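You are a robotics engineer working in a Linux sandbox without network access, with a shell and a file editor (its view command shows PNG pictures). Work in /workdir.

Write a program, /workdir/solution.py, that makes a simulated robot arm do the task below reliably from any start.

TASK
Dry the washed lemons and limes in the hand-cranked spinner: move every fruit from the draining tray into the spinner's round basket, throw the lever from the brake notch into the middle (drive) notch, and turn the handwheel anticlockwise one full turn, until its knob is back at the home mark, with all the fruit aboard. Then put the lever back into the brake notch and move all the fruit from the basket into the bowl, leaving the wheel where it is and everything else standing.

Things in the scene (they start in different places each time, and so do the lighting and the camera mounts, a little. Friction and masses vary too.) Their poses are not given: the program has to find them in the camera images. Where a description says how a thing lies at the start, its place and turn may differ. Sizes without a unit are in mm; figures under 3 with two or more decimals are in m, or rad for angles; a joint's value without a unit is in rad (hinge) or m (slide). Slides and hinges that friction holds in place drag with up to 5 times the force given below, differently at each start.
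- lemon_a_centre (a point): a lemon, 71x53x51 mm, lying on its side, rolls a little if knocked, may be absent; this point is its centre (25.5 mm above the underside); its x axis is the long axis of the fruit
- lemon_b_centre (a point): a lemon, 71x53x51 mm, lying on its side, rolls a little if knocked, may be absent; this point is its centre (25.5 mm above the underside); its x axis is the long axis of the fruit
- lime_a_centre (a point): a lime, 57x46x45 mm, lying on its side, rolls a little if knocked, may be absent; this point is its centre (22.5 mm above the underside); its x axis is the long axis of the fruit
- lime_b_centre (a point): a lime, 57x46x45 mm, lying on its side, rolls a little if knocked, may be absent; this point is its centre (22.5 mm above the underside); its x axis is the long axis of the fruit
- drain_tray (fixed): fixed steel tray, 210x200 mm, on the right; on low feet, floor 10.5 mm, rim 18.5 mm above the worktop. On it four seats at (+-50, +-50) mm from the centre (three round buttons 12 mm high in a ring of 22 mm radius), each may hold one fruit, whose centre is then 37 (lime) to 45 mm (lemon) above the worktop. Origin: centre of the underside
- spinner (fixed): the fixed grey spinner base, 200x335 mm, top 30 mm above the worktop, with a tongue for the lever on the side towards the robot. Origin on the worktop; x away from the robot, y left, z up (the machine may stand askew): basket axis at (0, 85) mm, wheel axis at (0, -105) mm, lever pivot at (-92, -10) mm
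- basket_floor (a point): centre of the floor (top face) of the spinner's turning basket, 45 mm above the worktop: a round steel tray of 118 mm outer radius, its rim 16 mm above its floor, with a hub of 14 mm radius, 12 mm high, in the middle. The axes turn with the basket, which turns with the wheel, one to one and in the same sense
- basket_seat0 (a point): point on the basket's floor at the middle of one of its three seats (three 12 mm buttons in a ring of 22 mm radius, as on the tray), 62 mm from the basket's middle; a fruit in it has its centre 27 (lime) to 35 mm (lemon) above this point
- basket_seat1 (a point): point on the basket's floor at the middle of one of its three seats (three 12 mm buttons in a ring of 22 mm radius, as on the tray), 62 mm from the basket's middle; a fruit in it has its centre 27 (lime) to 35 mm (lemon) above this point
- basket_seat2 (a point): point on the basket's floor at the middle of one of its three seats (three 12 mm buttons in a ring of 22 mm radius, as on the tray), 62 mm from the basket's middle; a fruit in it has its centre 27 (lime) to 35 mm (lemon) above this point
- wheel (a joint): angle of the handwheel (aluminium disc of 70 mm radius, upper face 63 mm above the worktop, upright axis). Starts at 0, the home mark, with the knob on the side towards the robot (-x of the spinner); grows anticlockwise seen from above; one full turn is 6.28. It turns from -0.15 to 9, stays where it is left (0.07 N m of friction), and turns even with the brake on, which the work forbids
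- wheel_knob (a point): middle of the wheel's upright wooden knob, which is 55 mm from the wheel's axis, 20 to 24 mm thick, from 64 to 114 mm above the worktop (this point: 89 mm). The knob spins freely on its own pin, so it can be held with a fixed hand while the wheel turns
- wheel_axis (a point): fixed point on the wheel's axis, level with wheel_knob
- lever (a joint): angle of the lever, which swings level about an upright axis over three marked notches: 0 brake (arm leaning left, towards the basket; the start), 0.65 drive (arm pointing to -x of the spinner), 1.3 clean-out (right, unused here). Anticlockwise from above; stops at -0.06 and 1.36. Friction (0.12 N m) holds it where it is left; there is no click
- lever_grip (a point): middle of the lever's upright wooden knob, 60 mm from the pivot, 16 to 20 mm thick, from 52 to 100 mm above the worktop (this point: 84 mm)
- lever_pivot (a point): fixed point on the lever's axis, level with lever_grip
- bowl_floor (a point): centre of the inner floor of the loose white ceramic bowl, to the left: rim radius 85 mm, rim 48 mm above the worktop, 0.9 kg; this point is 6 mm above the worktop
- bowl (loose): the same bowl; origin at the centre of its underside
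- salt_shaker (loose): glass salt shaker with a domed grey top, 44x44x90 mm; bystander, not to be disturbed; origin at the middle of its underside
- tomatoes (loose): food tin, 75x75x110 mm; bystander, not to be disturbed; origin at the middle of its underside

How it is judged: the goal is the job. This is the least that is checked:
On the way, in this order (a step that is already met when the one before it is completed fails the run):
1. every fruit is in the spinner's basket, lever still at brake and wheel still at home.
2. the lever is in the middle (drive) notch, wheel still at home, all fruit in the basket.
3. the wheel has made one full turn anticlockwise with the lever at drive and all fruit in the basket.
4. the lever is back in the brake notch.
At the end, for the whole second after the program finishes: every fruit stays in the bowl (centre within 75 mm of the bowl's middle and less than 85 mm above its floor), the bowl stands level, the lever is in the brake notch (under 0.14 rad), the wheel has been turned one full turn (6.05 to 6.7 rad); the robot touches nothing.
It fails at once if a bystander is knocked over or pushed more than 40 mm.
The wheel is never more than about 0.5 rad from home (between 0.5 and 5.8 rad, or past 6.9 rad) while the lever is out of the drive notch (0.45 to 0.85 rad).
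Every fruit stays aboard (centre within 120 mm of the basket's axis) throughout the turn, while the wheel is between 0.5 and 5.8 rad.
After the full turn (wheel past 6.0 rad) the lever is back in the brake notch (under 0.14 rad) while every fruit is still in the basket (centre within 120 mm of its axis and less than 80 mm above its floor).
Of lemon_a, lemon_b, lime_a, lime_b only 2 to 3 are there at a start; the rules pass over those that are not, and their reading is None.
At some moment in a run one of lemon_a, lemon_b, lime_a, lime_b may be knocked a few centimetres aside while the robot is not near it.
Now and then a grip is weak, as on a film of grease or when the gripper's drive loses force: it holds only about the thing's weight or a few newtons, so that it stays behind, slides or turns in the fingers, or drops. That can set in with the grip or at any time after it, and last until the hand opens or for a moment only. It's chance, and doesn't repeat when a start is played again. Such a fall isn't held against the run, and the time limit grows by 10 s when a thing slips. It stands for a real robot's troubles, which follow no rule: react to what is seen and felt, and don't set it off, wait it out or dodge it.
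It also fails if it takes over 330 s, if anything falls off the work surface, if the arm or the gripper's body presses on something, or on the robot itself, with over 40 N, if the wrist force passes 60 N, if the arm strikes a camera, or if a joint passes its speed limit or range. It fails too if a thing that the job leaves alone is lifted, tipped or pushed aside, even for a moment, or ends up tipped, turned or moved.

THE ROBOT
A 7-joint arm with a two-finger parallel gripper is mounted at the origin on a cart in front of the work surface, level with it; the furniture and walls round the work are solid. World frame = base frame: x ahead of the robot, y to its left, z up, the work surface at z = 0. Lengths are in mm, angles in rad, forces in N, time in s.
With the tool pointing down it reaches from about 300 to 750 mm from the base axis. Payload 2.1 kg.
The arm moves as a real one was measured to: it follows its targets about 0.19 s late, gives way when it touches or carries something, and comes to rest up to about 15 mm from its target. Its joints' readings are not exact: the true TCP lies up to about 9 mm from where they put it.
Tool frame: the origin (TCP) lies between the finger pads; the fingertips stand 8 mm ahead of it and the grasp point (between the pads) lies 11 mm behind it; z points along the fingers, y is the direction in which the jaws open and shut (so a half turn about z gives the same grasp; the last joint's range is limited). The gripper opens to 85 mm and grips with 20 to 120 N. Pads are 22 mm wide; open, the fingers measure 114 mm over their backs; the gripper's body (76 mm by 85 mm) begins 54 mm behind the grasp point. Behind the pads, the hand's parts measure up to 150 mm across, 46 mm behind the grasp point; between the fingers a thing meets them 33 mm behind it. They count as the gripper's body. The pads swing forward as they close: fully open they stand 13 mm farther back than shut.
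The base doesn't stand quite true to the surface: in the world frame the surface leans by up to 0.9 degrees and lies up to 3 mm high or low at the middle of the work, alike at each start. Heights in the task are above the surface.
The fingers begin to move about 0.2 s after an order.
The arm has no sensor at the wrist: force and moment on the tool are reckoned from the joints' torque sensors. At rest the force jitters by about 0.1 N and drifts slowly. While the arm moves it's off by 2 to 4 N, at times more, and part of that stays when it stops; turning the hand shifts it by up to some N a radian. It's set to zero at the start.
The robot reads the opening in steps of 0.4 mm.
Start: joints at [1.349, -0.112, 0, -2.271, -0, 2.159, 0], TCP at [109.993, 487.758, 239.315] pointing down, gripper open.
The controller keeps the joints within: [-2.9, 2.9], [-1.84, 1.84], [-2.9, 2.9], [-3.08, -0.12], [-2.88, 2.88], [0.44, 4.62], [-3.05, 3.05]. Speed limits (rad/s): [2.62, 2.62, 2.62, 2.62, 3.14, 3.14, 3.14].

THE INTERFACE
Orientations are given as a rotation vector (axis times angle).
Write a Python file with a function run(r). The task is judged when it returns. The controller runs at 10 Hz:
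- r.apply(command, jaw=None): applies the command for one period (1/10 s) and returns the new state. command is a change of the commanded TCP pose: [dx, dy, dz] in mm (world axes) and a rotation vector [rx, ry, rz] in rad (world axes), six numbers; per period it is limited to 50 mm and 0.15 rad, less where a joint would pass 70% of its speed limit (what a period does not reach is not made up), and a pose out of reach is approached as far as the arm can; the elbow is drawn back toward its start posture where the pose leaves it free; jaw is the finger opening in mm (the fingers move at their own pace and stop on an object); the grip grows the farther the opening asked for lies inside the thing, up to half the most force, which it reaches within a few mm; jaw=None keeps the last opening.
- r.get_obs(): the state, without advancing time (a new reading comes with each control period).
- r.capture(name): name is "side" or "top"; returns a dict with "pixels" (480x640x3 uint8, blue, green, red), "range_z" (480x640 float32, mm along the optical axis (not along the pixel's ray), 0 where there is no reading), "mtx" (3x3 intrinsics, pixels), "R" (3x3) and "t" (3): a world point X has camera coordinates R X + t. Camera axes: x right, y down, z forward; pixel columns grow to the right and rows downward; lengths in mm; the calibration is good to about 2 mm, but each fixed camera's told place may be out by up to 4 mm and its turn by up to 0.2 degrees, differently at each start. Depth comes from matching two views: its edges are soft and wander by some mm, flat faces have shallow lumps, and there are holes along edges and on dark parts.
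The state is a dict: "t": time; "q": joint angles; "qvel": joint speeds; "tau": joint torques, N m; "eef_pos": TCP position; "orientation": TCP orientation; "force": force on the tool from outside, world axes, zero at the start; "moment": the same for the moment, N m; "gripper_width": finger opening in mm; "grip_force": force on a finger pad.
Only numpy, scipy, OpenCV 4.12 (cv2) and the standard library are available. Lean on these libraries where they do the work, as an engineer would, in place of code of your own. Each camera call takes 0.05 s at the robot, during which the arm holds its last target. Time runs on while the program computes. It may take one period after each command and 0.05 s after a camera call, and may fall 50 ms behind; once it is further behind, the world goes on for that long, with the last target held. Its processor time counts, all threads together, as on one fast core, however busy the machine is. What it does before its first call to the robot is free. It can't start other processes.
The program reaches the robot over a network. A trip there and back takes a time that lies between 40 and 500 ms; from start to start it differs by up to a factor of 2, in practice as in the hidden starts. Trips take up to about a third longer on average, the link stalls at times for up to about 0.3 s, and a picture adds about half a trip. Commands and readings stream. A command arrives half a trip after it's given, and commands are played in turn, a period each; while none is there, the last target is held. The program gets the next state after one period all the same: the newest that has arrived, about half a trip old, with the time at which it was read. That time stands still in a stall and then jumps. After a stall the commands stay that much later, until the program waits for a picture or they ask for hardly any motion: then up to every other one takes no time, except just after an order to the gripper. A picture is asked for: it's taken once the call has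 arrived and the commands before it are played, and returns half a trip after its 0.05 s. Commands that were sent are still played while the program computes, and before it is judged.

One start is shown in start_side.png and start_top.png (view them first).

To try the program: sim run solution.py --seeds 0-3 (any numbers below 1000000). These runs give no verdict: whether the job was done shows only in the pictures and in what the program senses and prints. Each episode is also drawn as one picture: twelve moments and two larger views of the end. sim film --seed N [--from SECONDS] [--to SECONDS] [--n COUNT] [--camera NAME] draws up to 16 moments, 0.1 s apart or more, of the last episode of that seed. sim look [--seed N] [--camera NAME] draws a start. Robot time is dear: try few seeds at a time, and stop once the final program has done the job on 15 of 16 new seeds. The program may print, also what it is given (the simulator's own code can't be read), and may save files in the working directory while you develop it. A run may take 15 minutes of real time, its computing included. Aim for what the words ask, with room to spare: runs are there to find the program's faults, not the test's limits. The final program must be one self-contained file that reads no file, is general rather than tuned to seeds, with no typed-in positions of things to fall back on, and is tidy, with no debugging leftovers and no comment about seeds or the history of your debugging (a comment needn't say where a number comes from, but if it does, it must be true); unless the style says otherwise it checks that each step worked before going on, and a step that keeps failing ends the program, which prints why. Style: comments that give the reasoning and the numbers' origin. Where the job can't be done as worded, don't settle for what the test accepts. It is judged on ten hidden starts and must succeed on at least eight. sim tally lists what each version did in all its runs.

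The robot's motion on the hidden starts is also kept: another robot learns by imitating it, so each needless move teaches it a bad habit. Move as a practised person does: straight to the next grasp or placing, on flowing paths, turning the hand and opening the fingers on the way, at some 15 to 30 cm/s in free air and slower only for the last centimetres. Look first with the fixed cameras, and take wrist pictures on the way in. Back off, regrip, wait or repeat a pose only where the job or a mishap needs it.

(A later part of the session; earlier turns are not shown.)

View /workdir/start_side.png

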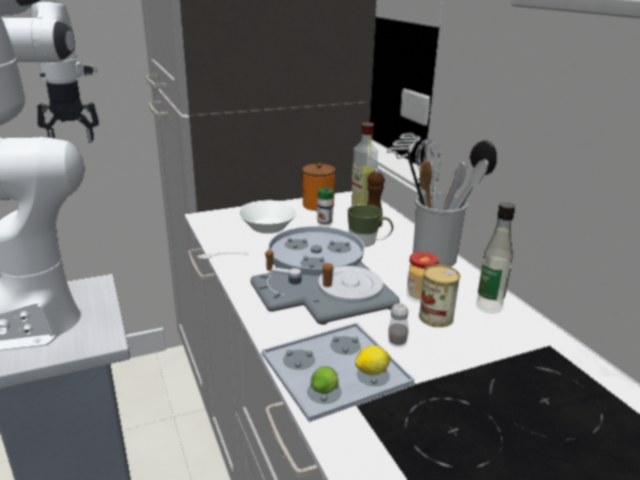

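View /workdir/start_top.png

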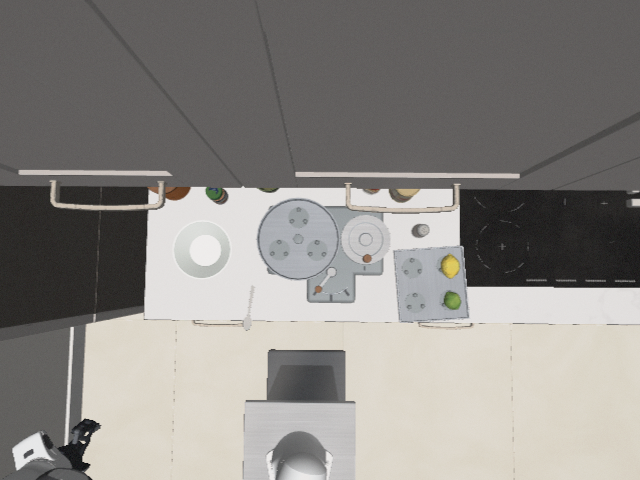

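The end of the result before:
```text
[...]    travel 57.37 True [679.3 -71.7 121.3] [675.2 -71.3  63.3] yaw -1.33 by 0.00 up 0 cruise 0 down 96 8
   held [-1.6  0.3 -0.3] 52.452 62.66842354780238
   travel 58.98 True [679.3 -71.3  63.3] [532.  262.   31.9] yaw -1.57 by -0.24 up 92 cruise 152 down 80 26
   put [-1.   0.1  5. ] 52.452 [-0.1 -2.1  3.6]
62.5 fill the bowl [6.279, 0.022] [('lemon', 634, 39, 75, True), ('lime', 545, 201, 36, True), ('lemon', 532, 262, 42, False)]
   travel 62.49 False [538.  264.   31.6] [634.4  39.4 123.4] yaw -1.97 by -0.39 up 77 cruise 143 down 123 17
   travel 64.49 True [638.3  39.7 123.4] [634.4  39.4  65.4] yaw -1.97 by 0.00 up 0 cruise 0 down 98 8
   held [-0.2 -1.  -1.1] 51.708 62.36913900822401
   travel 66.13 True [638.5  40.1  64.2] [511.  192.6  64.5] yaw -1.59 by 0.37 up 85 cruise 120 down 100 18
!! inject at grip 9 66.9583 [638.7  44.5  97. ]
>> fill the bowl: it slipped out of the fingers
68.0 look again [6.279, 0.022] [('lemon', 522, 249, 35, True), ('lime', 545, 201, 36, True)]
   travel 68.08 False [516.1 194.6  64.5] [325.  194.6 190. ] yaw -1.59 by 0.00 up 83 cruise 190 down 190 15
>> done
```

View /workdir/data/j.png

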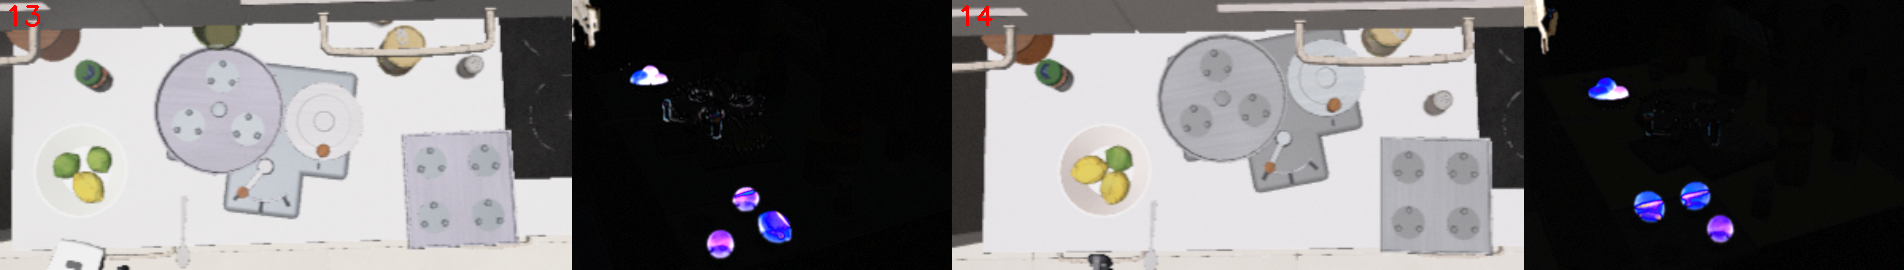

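```bash
cd /workdir && cat -n dev/src.py | sed -n 1,620p
```

```bash
cd /workdir && cat -n dev/src.py | sed -n 620,1250p
```

```text
     1	"""Dry lemons and limes in the hand-cranked spinner.
     2	
     3	Load the basket, lever to drive, one turn of the wheel, lever to brake, fruit into the bowl.
     4	
     5	Frames.  The fixed cameras and the joint readings each err by several mm, together more than
     6	a 22 mm pad forgives.  So all places are kept in one "scene" frame, that of the top camera with
     7	the worktop at z = 0.  The side camera is fitted to it, and the hand is measured in it.
     8	
     9	Flow.  Pictures hold the arm up, so most are taken while the fingers open or close.  They check
    10	the step before and show what is due next.  After a mishap the arm draws back, looks, and goes
    11	on from what it sees.  Units: mm, rad, N, s.
    12	"""
    13	from collections import Counter, deque, namedtuple
    14	from dataclasses import dataclass
    15	from itertools import product
    16	
    17	import cv2
    18	import numpy as np
    19	from scipy import ndimage
    20	from scipy.optimize import least_squares
    21	from scipy.spatial import KDTree
    22	from scipy.spatial.transform import Rotation
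    23	
    24	cv2.setNumThreads(1)                    # the time of all threads is charged to the program
    25	TURN = 2 * np.pi
    26	UP = np.array([0.0, 0.0, 1.0])
    27	
    28	# ---- The things, from the task's description (heights above the worktop) ----
    29	BASKET_AT, WHEEL_AT, LEVER_AT = (0, 85), (0, -105), (-92, -10)      # in the spinner's frame
    30	BASKET_RADIUS, BASKET_FLOOR, BASKET_RIM, SEAT_RADIUS = 118, 45, 61, 62
    31	BOWL_RADIUS, BOWL_RIM, BOWL_FLOOR = 85, 48, 6
    32	BOWL_FLAT = 47                          # radius of its flat floor, read off the pictures
    33	TRAY_FLOOR = 10.5
    34	BRAKE, DRIVE = 0.0, 0.65
    35	
    36	# A knob on a crank.  rest: its bearing in the spinner's frame at joint angle 0.
    37	Crank = namedtuple("Crank", "name pivot radius rest bottom top thickness")
    38	WHEEL = Crank("wheel", WHEEL_AT, 55, np.pi, 64, 114, 24)
    39	LEVER = Crank("lever", LEVER_AT, 60, np.pi - DRIVE, 52, 100, 20)
    40	
    41	# half: half axes of the body (the described length less the pointed ends).  hue: on OpenCV's
    42	# scale, read off the pictures.  on_seat: centre above a seat's floor, as the cameras measure it.
    43	Kind = namedtuple("Kind", "name half hue on_seat")
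    44	LEMON = Kind("lemon", np.array([33.0, 26.5, 25.5]), (21, 32), 33)
    45	LIME = Kind("lime", np.array([26.5, 23.0, 22.5]), (33, 52), 27)
    46	WOOD_HUE = (6, 17)
    47	
    48	# ---- The wrist, measured in the pictures; heights are behind the TCP ----
    49	# The cap's rim is a sloping ellipse, given in the tool frame as it is with joint 7 at zero.
    50	CAP_MIDDLE = np.array([2.4, 3.0, -343.0])
    51	CAP_HALF_AXES = np.array([[34.2, 0, 9.2], [0, 33.2, 0]])
    52	FLANGE_HEIGHT, FLANGE_RADIUS = 162, 32
    53	BODY_RADIUS = 36
    54	GUIDE_GRIP = np.array([48, 48, -182])   # its middle, in the tool frame
    55	
    56	# Where things are looked for: the worktop as far as the arm reaches, generously.
    57	WORK_LOW, WORK_HIGH = np.array([370, -620, -15]), np.array([810, 465, 135])
    58	
    59	# ---- Motion ----
    60	PERIOD = 0.1
    61	LAG = 3                                 # periods until a command shows: 0.19 s and a trip
    62	SPEED, GENTLE_SPEED, CRANK_SPEED = 290, 70, 130     # free air, last centimetres, on a knob
    63	ACCEL, SIDEWAYS_ACCEL, CRANK_ACCEL = 600, 900, 250
    64	TURN_RATE = 1.35                        # the controller allows 1.5 rad/s
    65	DROOP = 5                               # touching down, the TCP is this much lower than it reads
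    66	CONTACT = 7                             # above the 2 to 4 N that the force is off in motion
    67	RELEASE = 16                            # the fingers open by this much to let a fruit go
    68	FORCE_LIMIT = 28                        # the stiffest lever takes 10 N; the task allows 40
    69	
    70	
    71	class Mishap(Exception):
    72	    """A step went wrong in a way that a fresh look and another try may mend."""
    73	
    74	
    75	class GiveUp(Exception):
    76	    """The job cannot go on; the message says why."""
    77	
    78	
    79	def norm(v):
    80	    return np.linalg.norm(v, axis=-1)
    81	
    82	
    83	def wrap(angle, period=TURN):
    84	    return (angle + period / 2) % period - period / 2
    85	
    86	
    87	def heading(angle):
    88	    """Level unit vector(s) with this bearing."""
    89	    return np.stack([np.cos(angle), np.sin(angle), np.zeros_like(angle)], axis=-1)
    90	
    91	
    92	def bearing(v):
    93	    return np.arctan2(v[..., 1], v[..., 0])
    94	
    95	
    96	def about_z(angle):
    97	    c, s = np.cos(angle), np.sin(angle)
    98	    return np.array([[c, -s, 0], [s, c, 0], [0, 0, 1]])
    99	
   100	
   101	def at_height(p, z):
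   102	    return np.array([p[0], p[1], z], float)
   103	
   104	
   105	def ring(centre, radius, count):
   106	    return centre + radius * heading(np.arange(count) * TURN / count)
   107	
   108	
   109	def in_work_area(p):
   110	    return np.all((p > WORK_LOW) & (p < WORK_HIGH), axis=-1)
   111	
   112	
   113	# =========================================== Seeing ===========================================
   114	
   115	class Camera:
   116	    """A fixed camera: pinhole geometry, and the colour gains that make the worktop grey."""
   117	
   118	    def __init__(self, shot):
   119	        self.K, self.R = np.array(shot["mtx"], float), np.array(shot["R"], float)
   120	        self.eye = -self.R.T @ shot["t"]
   121	        # The worktop is the largest bright, level face in the work area.
   122	        points, colours = self.cloud(shot, 3)
   123	        top = in_work_area(points) & (points[:, 2] < 15)
   124	        top &= colours.sum(1) >= np.percentile(colours[top].sum(1), 50)
   125	        self.eye[2] -= np.median(points[top, 2])
   126	        white = np.median(colours[top], axis=0)
   127	        self.gains = np.diag(225 / white)
   128	
   129	    def project(self, points):
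   130	        p = (points - self.eye) @ self.R.T @ self.K.T
   131	        return p[..., :2] / p[..., 2:]
   132	
   133	    def rays(self, uv):
   134	        """Directions through pixels, scaled to unit depth."""
   135	        xy = (np.asarray(uv, float) - self.K[:2, 2]) / np.diag(self.K)[:2]
   136	        return xy @ self.R[:2] + self.R[2]
   137	
   138	    def on_level(self, uv, z):
   139	        ray = self.rays(uv)
   140	        return self.eye + ray * (z - self.eye[2]) / ray[..., 2:]
   141	
   142	    def pixel_size(self, point):
   143	        return (point - self.eye) @ self.R[2] / self.K[0, 0]
   144	
   145	    def cloud(self, shot, stride):
   146	        v, u = np.nonzero(shot["range_z"][::stride, ::stride])
   147	        v, u = v * stride, u * stride
   148	        points = self.eye + self.rays(np.c_[u, v]) * shot["range_z"][v, u, None]
   149	        return points, shot["pixels"][v, u].astype(float)
   150	
   151	    def fit_to(self, points, pixels):
   152	        """Shift and turn the camera as little as will make known points fall on their pixels."""
   153	        eye, R = self.eye, self.R
   154	
   155	        def misfit(x):
   156	            self.eye, self.R = eye + x[:3], R @ Rotation.from_rotvec(x[3:] / 1000).as_matrix()
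   157	            # Spreads: half a pixel, and 4 mm and 3 mrad for the two cameras' errors together.
   158	            return np.r_[(self.project(points) - pixels).ravel() / 0.5, x[:3] / 4, x[3:] / 3]
   159	
   160	        misfit(least_squares(misfit, np.zeros(6), loss="soft_l1", f_scale=2).x)
   161	
   162	
   163	class View:
   164	    """One picture."""
   165	
   166	    def __init__(self, camera, shot):
   167	        self.camera, self.depth = camera, shot["range_z"]
   168	        bgr = cv2.transform(shot["pixels"], camera.gains)
   169	        self.hue, self.saturation, self.value = cv2.split(cv2.cvtColor(bgr, cv2.COLOR_BGR2HSV))
   170	        self.grey = cv2.cvtColor(bgr, cv2.COLOR_BGR2GRAY)
   171	
   172	    def coloured(self, hue):
   173	        """Pixels of this hue, down to half the saturation of pale fruit: its shaded edge."""
   174	        return ((self.hue >= hue[0]) & (self.hue <= hue[1])
   175	                & (self.saturation > 52) & (self.value > 55)).astype(np.uint8)
   176	
   177	    @staticmethod
   178	    def sample(image, uv):
   179	        return ndimage.map_coordinates(image, [uv[..., 1], uv[..., 0]], float, order=1)
   180	
   181	    def depth_near(self, uv, reach):
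   182	        u, v = np.round(uv).astype(int)
   183	        patch = self.depth[max(v - reach, 0):v + reach + 1, max(u - reach, 0):u + reach + 1]
   184	        return np.median(patch[patch > 0]) if patch.any() else None
   185	
   186	    def edges(self, points, across, reach, score):
   187	        """Search through each point along its direction for the best-scoring place.
   188	
   189	        score maps rows of log brightness, in 1 mm steps, to rows of scores.
   190	        Returns the places (mm along the directions) and their scores.
   191	        """
   192	        steps = np.arange(-reach, reach + 1.0)
   193	        uv = self.camera.project(points[:, None] + across[..., None, :] * steps[:, None])
   194	        scores = score(np.log(self.sample(self.grey, uv) + 10))
   195	        return steps[scores.argmax(1)], scores.max(1)
   196	
   197	
   198	def brightening(rows):
   199	    return ndimage.gaussian_filter1d(rows, 1.5, order=1, mode="nearest")
   200	
   201	
   202	def dark_line(rows):
   203	    return ndimage.gaussian_filter1d(rows, 2.0, order=2, mode="nearest")
   204	
   205	
   206	def fit_circle(view, centre, radius, reach, score):
   207	    """Centre of a level circle of known radius, and the share of it that fits to 2 mm."""
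   208	    out = heading(np.arange(72) * TURN / 72)
   209	    found, _ = view.edges(centre + radius * out, out, reach, score)
   210	    # Every shift within reach is tried, so that hidden stretches cannot lead the fit astray.
   211	    shifts = np.mgrid[-reach:reach + 1, -reach:reach + 1].reshape(2, -1).T
   212	    misses = np.minimum(np.abs(found - shifts @ out[:, :2].T), 3).sum(1)
   213	    fit = least_squares(lambda x: found - out[:, :2] @ x[:2] - x[2],
   214	                        np.r_[shifts[misses.argmin()], 0.0], loss="cauchy")
   215	    fit_circle.dr = fit.x[2] #DEV
   216	    return centre + at_height(fit.x, 0), np.mean(np.abs(fit.fun) < 2)
   217	
   218	
   219	@dataclass(eq=False)
   220	class Fruit:
   221	    kind: Kind
   222	    centre: np.ndarray
   223	    axis: float = 0.0           # bearing of the long axis
   224	    from_above: bool = False    # outlined by the top camera: sure enough to be grasped
   225	
   226	
   227	def fruit_blobs(view, kind):
   228	    """Rough centres of the fruit of one kind in a picture, and whether depth backs them."""
   229	    camera, radius = view.camera, kind.half[1]
   230	    # The widest circles inside the coloured area tell touching fruit apart.
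   231	    inside = cv2.distanceTransform(view.coloured(kind.hue), cv2.DIST_L2, 5)
   232	    blobs = []
   233	    while True:
   234	        _, widest, _, uv = cv2.minMaxLoc(inside)
   235	        if widest < 4:
   236	            return blobs
   237	        core = np.s_[max(uv[1] - 2, 0):uv[1] + 3, max(uv[0] - 2, 0):uv[0] + 3]
   238	        depth = view.depth_near(uv, 3)
   239	        if depth is None:
   240	            centre = camera.on_level(uv, BASKET_FLOOR)
   241	        else:
   242	            centre = camera.eye + camera.rays(uv) * (depth + 0.8 * radius)
   243	        size = max(camera.pixel_size(centre), 1.0)
   244	        cv2.circle(inside, uv, int(max(widest + 2, 1.45 * radius / size)), 0, -1)
   245	        # Look-alikes: the tin's lid is redder than a lemon, the mug darker than a lime.
   246	        hue, saturation, value = (np.median(image[core])
   247	                                  for image in (view.hue, view.saturation, view.value))
   248	        if (in_work_area(centre) and 0.5 < widest * size / radius < 1.35
   249	                and hue >= 23 and saturation > 75 and value > 90):
   250	            blobs.append((centre, depth is not None))
   251	
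   252	
   253	def outline(view, kind, centre):
   254	    """Unit rays to the edge of the coloured patch round a point, one per spoke."""
   255	    camera = view.camera
   256	    steps = np.arange(0, 1.7 * kind.half[0] / camera.pixel_size(centre), 0.25)
   257	    spokes = heading(np.arange(36) * TURN / 36)[:, :2]
   258	    middle = camera.project(centre)
   259	    filled = view.sample(view.coloured(kind.hue), middle + spokes[:, None] * steps[:, None])
   260	    rays = camera.rays(middle + spokes * steps[(filled < 0.5).argmax(1), None])
   261	    return rays / norm(rays)[:, None]
   262	
   263	
   264	def fit_fruit(kind, guess, sightings):
   265	    """Fit the fruit's ellipsoid to its outlines in one or two pictures.
   266	
   267	    Returns the centre, the axis and, per picture, the share of the outline that fits.  Hidden
   268	    stretches and neighbours make outliers, which the robust loss ignores.
   269	    """
   270	    outlines = [(view.camera.eye, outline(view, kind, centre)) for view, centre in sightings]
   271	
   272	    def misfit(x):
   273	        to_sphere = about_z(x[3]) / kind.half
   274	        gaps = []
   275	        # Blur and shade move an outline in or out by a margin, which must not pass for distance.
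   276	        for (eye, rays), margin in zip(outlines, x[4:]):
   277	            rays, towards = rays @ to_sphere, (x[:3] - eye) @ to_sphere
   278	            miss = towards - rays * (rays @ towards / norm(rays) ** 2)[:, None]
   279	            gaps.append((norm(miss) - 1) * kind.half[1] - margin)
   280	        # The guess, from depth, settles what one picture leaves open.
   281	        return np.concatenate(gaps + [(x[:3] - guess) / 6, x[4:] * 0.7])
   282	
   283	    count = len(outlines)
   284	    start = min((np.r_[guess, axis, np.zeros(count)] for axis in np.arange(8) * np.pi / 8),
   285	                key=lambda x: np.abs(misfit(x)).sum())
   286	    fit = least_squares(misfit, start, loss="cauchy", f_scale=1.5,
   287	                        x_scale=[1, 1, 1, 0.1] + [1] * count, ftol=1e-3, max_nfev=20)
   288	    fit_fruit.res = fit.x[4:] #DEV
   289	    gaps = fit.fun[:-3 - count].reshape(count, -1) + fit.x[4:, None] / 2
   290	    return fit.x[:3], fit.x[3], np.mean(np.abs(gaps) < 3, axis=1)
   291	
   292	
   293	def off_ray(camera, seen, point):
   294	    """Distance of a point from the camera's line of sight to another."""
   295	    ray = (seen - camera.eye) / norm(seen - camera.eye)
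   296	    return norm(np.cross(point - camera.eye, ray))
   297	
   298	
   299	def find_fruit(top, side):
   300	    """All fruit that either picture shows."""
   301	    found = []
   302	    for kind in (LEMON, LIME):
   303	        beside = [c for c, has_depth in fruit_blobs(side, kind) if has_depth]
< truncated lines 304-379 >
...(WHEEL), self.knob(LEVER), self.basket])
   380	        span = norm(model[0, :2] - model[1, :2])
   381	        # Two wooden knobs the right way apart make a guess; the basket's rim must bear it out.
   382	        levers = knob_heads(top, LEVER)
   383	        best = (0.35, None)
   384	        for wheel in knob_heads(top, WHEEL):
   385	            for lever in levers:
   386	                if abs(norm((wheel - lever)[:2]) - span) < 10:
   387	                    self.align(model[:2], np.array([wheel, lever]))
   388	                    # The rim shows as a dark line: its shaded inner wall, 6 mm in, 8 mm down.
   389	                    basket, fits = fit_circle(top, at_height(self.basket, BASKET_RIM - 8),
   390	                                              BASKET_RADIUS - 6, 10, dark_line)
   391	                    if fits > best[0]:
   392	                        best = (fits, np.array([wheel, lever, basket]))
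   393	                        self.dev = fits, fit_circle.dr #DEV
   394	        if best[1] is None:
   395	            raise GiveUp("the spinner is not to be seen")
   396	        self.align(model, best[1])
   397	        self.dev += ((best[1] - [self.knob(WHEEL), self.knob(LEVER), self.basket])[:, :2].ravel(),) #DEV
   398	
   399	    def align(self, model, seen):
   400	        """Least-squares turn and shift, in the level, of points of the machine onto the scene."""
   401	        a, b = model[:, :2] @ [1, 1j], seen[:, :2] @ [1, 1j]
   402	        self.yaw = np.angle(np.vdot(a - a.mean(), b - b.mean()))
   403	        self.origin = at_height(seen.mean(0) - about_z(self.yaw) @ model.mean(0), 0)
   404	
   405	    def place(self, xy, z=0.0):
   406	        return self.origin + about_z(self.yaw) @ at_height(xy, z)
   407	
   408	    @property
   409	    def basket(self):
   410	        return self.place(BASKET_AT, BASKET_FLOOR)
   411	
   412	    def seats(self):
   413	        """At home one seat lies along the spinner's x; the basket turns with the wheel."""
   414	        angles = self.yaw + self.angle[WHEEL] + np.arange(3) * TURN / 3
   415	        return self.basket + SEAT_RADIUS * heading(angles)
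   416	
   417	    def knob(self, crank, angle=None):
   418	        """Middle of the knob's top."""
   419	        angle = self.angle[crank] if angle is None else angle
   420	        arm = crank.radius * heading(self.yaw + crank.rest + angle)
   421	        return self.place(crank.pivot, crank.top) + arm
   422	
   423	    def angle_at(self, crank, point, near):
   424	        """The crank's angle that points at this place, of the turn nearest to `near`."""
   425	        angle = bearing(point - self.place(crank.pivot)) - self.yaw - crank.rest
   426	        return near + wrap(angle - near)
   427	
   428	
   429	def hand_offset(top, top_state, side, side_state, expected):
   430	    """From where the joint readings put the TCP to where it is in the scene; None if unsure.
   431	
   432	    The top camera sees the dark round cap on the wrist, the side camera the gripper's black
   433	    body and the lower edge of the white flange above it.
   434	    """
   435	    def equations(view, points, along, across):
   436	        """Each dark-to-bright edge found gives one linear equation for the offset."""
   437	        found, scores = view.edges(points, across, 18, brightening)
   438	        # Sliding along the edge or along the line of sight does not show in the picture.
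   439	        normal = np.cross(points - view.camera.eye, along)
   440	        normal /= (normal * across).sum(1)[:, None]
   441	        return np.c_[normal, found][scores > 0.03]
   442	
   443	    wrist = Rotation.from_rotvec(top_state["orientation"]).as_matrix() @ about_z(-top_state["q"][6])
   444	    circle = ring(0, 1, 36)
   445	    points = top_state["eef_pos"] + (CAP_MIDDLE + circle[:, :2] @ CAP_HALF_AXES) @ wrist.T
   446	    along = np.roll(points, 1, axis=0) - np.roll(points, -1, axis=0)
   447	    cap = equations(top, points, along, circle @ wrist.T)
   448	
   449	    tcp, tool = side_state["eef_pos"], Rotation.from_rotvec(side_state["orientation"]).as_matrix()
   450	    back, facing = -tool[:, 2], bearing(side.camera.eye - tcp)
   451	    guide = tcp + tool @ GUIDE_GRIP
   452	
   453	    def in_view(points):
   454	        """The arm's guiding grip sticks out of the flange and hides what is behind it."""
   455	        in_front = (guide - tcp) @ heading(facing) > -20
   456	        return np.array([not in_front or off_ray(side.camera, p, guide) > 42 for p in points])
   457	
   458	    out = heading(facing + np.linspace(-0.8, 0.8, 18))
   459	    out -= np.outer(out @ back, back)
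   460	    points = tcp + FLANGE_HEIGHT * back + FLANGE_RADIUS * out
   461	    flange = equations(side, points[in_view(points)], np.cross(out, back)[in_view(points)], back)
   462	    out = np.repeat(heading(facing + np.array([-1, 1]) * np.pi / 2), 12, axis=0)
   463	    points = tcp + np.outer(np.tile(np.linspace(122, 150, 12), 2), back) + BODY_RADIUS * out
   464	    body = equations(side, points[in_view(points)], back, out[in_view(points)])
   465	
   466	    groups = (cap, flange, body)
   467	    # Without the flange the height is hardly seen, and stays as expected.
   468	    system = np.vstack([*groups, np.r_[UP, expected[2]] * (3 if len(flange) < 6 else 0.2)])
   469	    offset = expected
   470	    for scale in (4, 1):                # widely tolerant first, then strict
   471	        offset = least_squares(lambda x: system[:, :3] @ x - system[:, 3], offset,
   472	                               loss="cauchy", f_scale=scale).x
   473	    agree = [np.sum(np.abs(g[:, :3] @ offset - g[:, 3]) < 3.5) for g in groups]
   474	    hand_offset.dev = offset, agree, [len(g) for g in groups], np.array([np.median(g[:, 3] - g[:, :3] @ offset) if len(g) else 0 for g in groups]) #DEV
   475	    return offset if agree[0] >= 20 and norm(offset) < 20 else None
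   476	
   477	
   478	def solid_points(camera, shot):
   479	    """Points on things that stand up, without the smears that soft depth edges leave."""
   480	    depth = shot["range_z"]
   481	    step = cv2.morphologyEx(depth, cv2.MORPH_GRADIENT, np.ones((3, 3)))
   482	    # A step of 1.5 % within three pixels is twice what the worktop's slant makes from the side.
   483	    points, _ = camera.cloud(dict(shot, range_z=depth * (step < 0.015 * depth)), 2)
   484	    return points[points[:, 2] > 25]
   485	
   486	
   487	def grid(x0, x1, y0, y1, z):
   488	    """Points every 6 mm on a level rectangle."""
   489	    return np.array(list(product(np.arange(x0, x1 + 1, 6.0), np.arange(y0, y1 + 1, 6.0), [z])))
   490	
   491	
   492	class Scene:
   493	    """What is known of the things on the worktop."""
   494	
   495	    def __init__(self, top_shot, side_shot):
   496	        self.top, self.side = Camera(top_shot), Camera(side_shot)
   497	        top, side = View(self.top, top_shot), View(self.side, side_shot)
   498	        self.spinner = Spinner(top)
   499	        self.bowl = find_bowl(self.top.cloud(top_shot, 1)[0])
   500	        self.register_side(top, side)
   501	        self.fruit = self.fruit_on_tray(top, side)
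   502	        self.count = Counter(f.kind.name for f in self.fruit)
   503	        if not self.fruit:
   504	            raise GiveUp("no fruit is to be seen on the tray")
   505	
   506	        points = np.vstack([solid_points(self.top, top_shot), solid_points(self.side, side_shot)])
   507	        # A tall cupboard closes the worktop's left end.  Above the clutter only its side shows.
   508	        x, y, z = points.T
   509	        tall = y[(x > WORK_LOW[0]) & (x < WORK_HIGH[0]) & (y > 0) & (z > 200) & (z < 450)]
   510	        self.wall = np.median(tall) if len(tall) > 100 else WORK_HIGH[1]
   511	        # Clutter is whatever else stands there, up to a hand's width beyond the arm's reach.
   512	        points = points[in_work_area(points - [40, 0, 0]) & (y < self.wall - 20)]
   513	        known = np.vstack([self.fixtures(), *(f.centre for f in self.fruit)])
   514	        self.clutter = points[KDTree(known[:, :2]).query(points[:, :2])[0] > 45]
   515	
   516	    @staticmethod
   517	    def fruit_on_tray(top, side):
   518	        """On the tray a centre is 37 to 45 mm up; look-alikes (lids, labels) are higher."""
   519	        return [f for f in find_fruit(top, side) if f.from_above and f.centre[2] < 65]
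   520	
   521	    def register_side(self, top, side):
   522	        """Fit the side camera to the knobs and the fruit, whose heights the task gives."""
   523	        knobs = {}
   524	        for crank in (WHEEL, LEVER):
   525	            head = self.spinner.knob(crank) - UP * crank.thickness / 2
   526	            for candidate in knob_heads(side, crank):
   527	                if off_ray(self.side, candidate, head) < 20:
   528	                    knobs[crank] = head, self.side.project(candidate)
   529	        pairs = list(knobs.values())
   530	        for f in self.fruit_on_tray(top, side):
   531	            above, beside = (fit_fruit(f.kind, f.centre, [(v, f.centre)])[0] for v in (top, side))
   532	            centre = self.top.on_level(self.top.project(above), TRAY_FLOOR + f.kind.on_seat)
   533	            pairs.append((centre, self.side.project(beside)))
   534	        if len(pairs) < 2:
   535	            raise GiveUp("the two cameras do not show the same things")
   536	        self.side.fit_to(*map(np.array, zip(*pairs)))
   537	        # From the side, half a pixel left over is 0.04 rad of a crank; it is taken off later.
   538	        self.knob_bias = {(self.side, crank): self.side.on_level(pixel, head[2]) - head
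   539	                          for crank, (head, pixel) in knobs.items()}
   540	
   541	    def in_basket(self, f):
   542	        return (norm((f.centre - self.spinner.basket)[:2]) < BASKET_RADIUS - 8
   543	                and BASKET_FLOOR + 10 < f.centre[2] < BASKET_FLOOR + 75)
   544	
   545	    def in_bowl(self, f):
   546	        return norm((f.centre - self.bowl)[:2]) < 68 and f.centre[2] < BOWL_FLOOR + 80
   547	
   548	    def is_clutter(self, f):
   549	        """A lid or label that looks like fruit stood in that place from the start."""
   550	        apart = self.clutter - f.centre
   551	        return np.sum((norm(apart[:, :2]) < 12) & (apart[:, 2] > -10)) > 2
   552	
   553	    def update_fruit(self, top, side, held=None):
   554	        """Take in new pictures (top may be None).  Fruit that is hidden is kept in mind."""
   555	        seen = [f for f in find_fruit(top, side) if not self.is_clutter(f)]
   556	        if held:
   557	            seen = [f for f in seen if norm(f.centre - held.centre) > 38]
   558	        fruit = []
   559	        for kind in (LEMON, LIME):
   560	            wanted = self.count[kind.name] - (held is not None and held.kind is kind)
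   561	            before = [f for f in self.fruit if f.kind is kind]
   562	            now = []
   563	            for f in sorted((f for f in seen if f.kind is kind), key=lambda f: not f.from_above):
   564	                # Two centres cannot be nearer than a fruit is thick: that is one seen twice.
   565	                if all(norm(f.centre - other.centre) > 36 for other in now) and len(now) < wanted:
   566	                    now.append(f)
   567	            for i, f in enumerate(now):
   568	                old = min(before, key=lambda old: norm(old.centre - f.centre), default=None)
   569	                if old and norm(old.centre - f.centre) < 25:
   570	                    before.remove(old)
   571	                    # A side view cannot better a view from above, only confirm it.
   572	                    if (old.from_above and not f.from_above
   573	                            and off_ray(self.side, f.centre, old.centre) < 6):
   574	                        now[i] = old
   575	            # Of the old ones not seen again, those near a newcomer have become that one.
   576	            before.sort(key=lambda old: min((norm(old.centre - f.centre) for f in now), default=0),
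   577	                        reverse=True)
   578	            fruit += (now + before)[:wanted]
   579	        self.fruit = fruit
   580	
   581	    def update_crank(self, crank, views):
   582	        """Read the crank's angle off the first picture that shows its knob."""
   583	        spinner = self.spinner
   584	        for view in views:
   585	            for head in knob_heads(view, crank):
   586	                head = head - self.knob_bias.get((view.camera, crank), 0)
   587	                angle = spinner.angle_at(crank, head, spinner.angle[crank])
   588	                if norm((head - spinner.knob(crank, angle))[:2]) < 6:
   589	                    self.set_crank(crank, angle)
   590	                    return
   591	
   592	    def set_crank(self, crank, angle):
   593	        if crank is WHEEL:              # the basket turns with it, and so does the fruit aboard
   594	            turn, axis = angle - self.spinner.angle[WHEEL], self.spinner.basket
   595	            for f in filter(self.in_basket, self.fruit):
   596	                f.centre, f.axis = axis + about_z(turn) @ (f.centre - axis), f.axis + turn
   597	        self.spinner.angle[crank] = angle
   598	
   599	    def fixtures(self):
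   600	        """Points on the upper edges and faces of the spinner and the bowl."""
   601	        spinner = self.spinner
   602	        # The base, its tongue, and the hubs of wheel and lever are placed as the pictures show.
   603	        base = np.vstack([grid(-100, 100, -158, 177, 30), grid(-180, -100, -75, 60, 30)])
   604	        rim, wheel = at_height(spinner.basket, BASKET_RIM), spinner.place(WHEEL_AT, WHEEL.bottom)
   605	        return np.vstack([
   606	            spinner.origin + base @ about_z(spinner.yaw).T,
   607	            ring(rim, BASKET_RADIUS, 120), ring(rim, BASKET_RADIUS - 6, 120),
   608	            ring(rim - 4 * UP, 13, 12), ring(wheel, 70, 72), ring(wheel, 15, 12) + 8 * UP,
   609	            np.linspace(spinner.place(LEVER_AT, 60), at_height(spinner.knob(LEVER), 55), 12),
   610	            ring(spinner.place(LEVER_AT, 60), 13, 12),
   611	            *(ring(spinner.knob(c) - 6 * UP, c.thickness / 2, 12) for c in (WHEEL, LEVER)),
   612	            *(ring(at_height(self.bowl, z), r, 90) for r, z in
   613	              np.linspace([BOWL_FLAT, BOWL_FLOOR], [BOWL_RADIUS - 3, BOWL_RIM], 10))])
   614	
   615	    def obstacles(self, start, end=None, but=None):
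   616	        """Points on all things (but one fruit) near a place or a straight way, and how near."""
   617	        dome = np.vstack([ring(UP * np.sin(e), np.cos(e), 20) for e in (0, 0.35, 0.7, 1.1, 1.5)])
   618	        fruit = [dome * f.kind.half @ about_z(f.axis).T + f.centre
   619	                 for f in self.fruit if f is not but]
   620	        points = np.vstack([self.clutter, self.fixtures(), *fruit])
```

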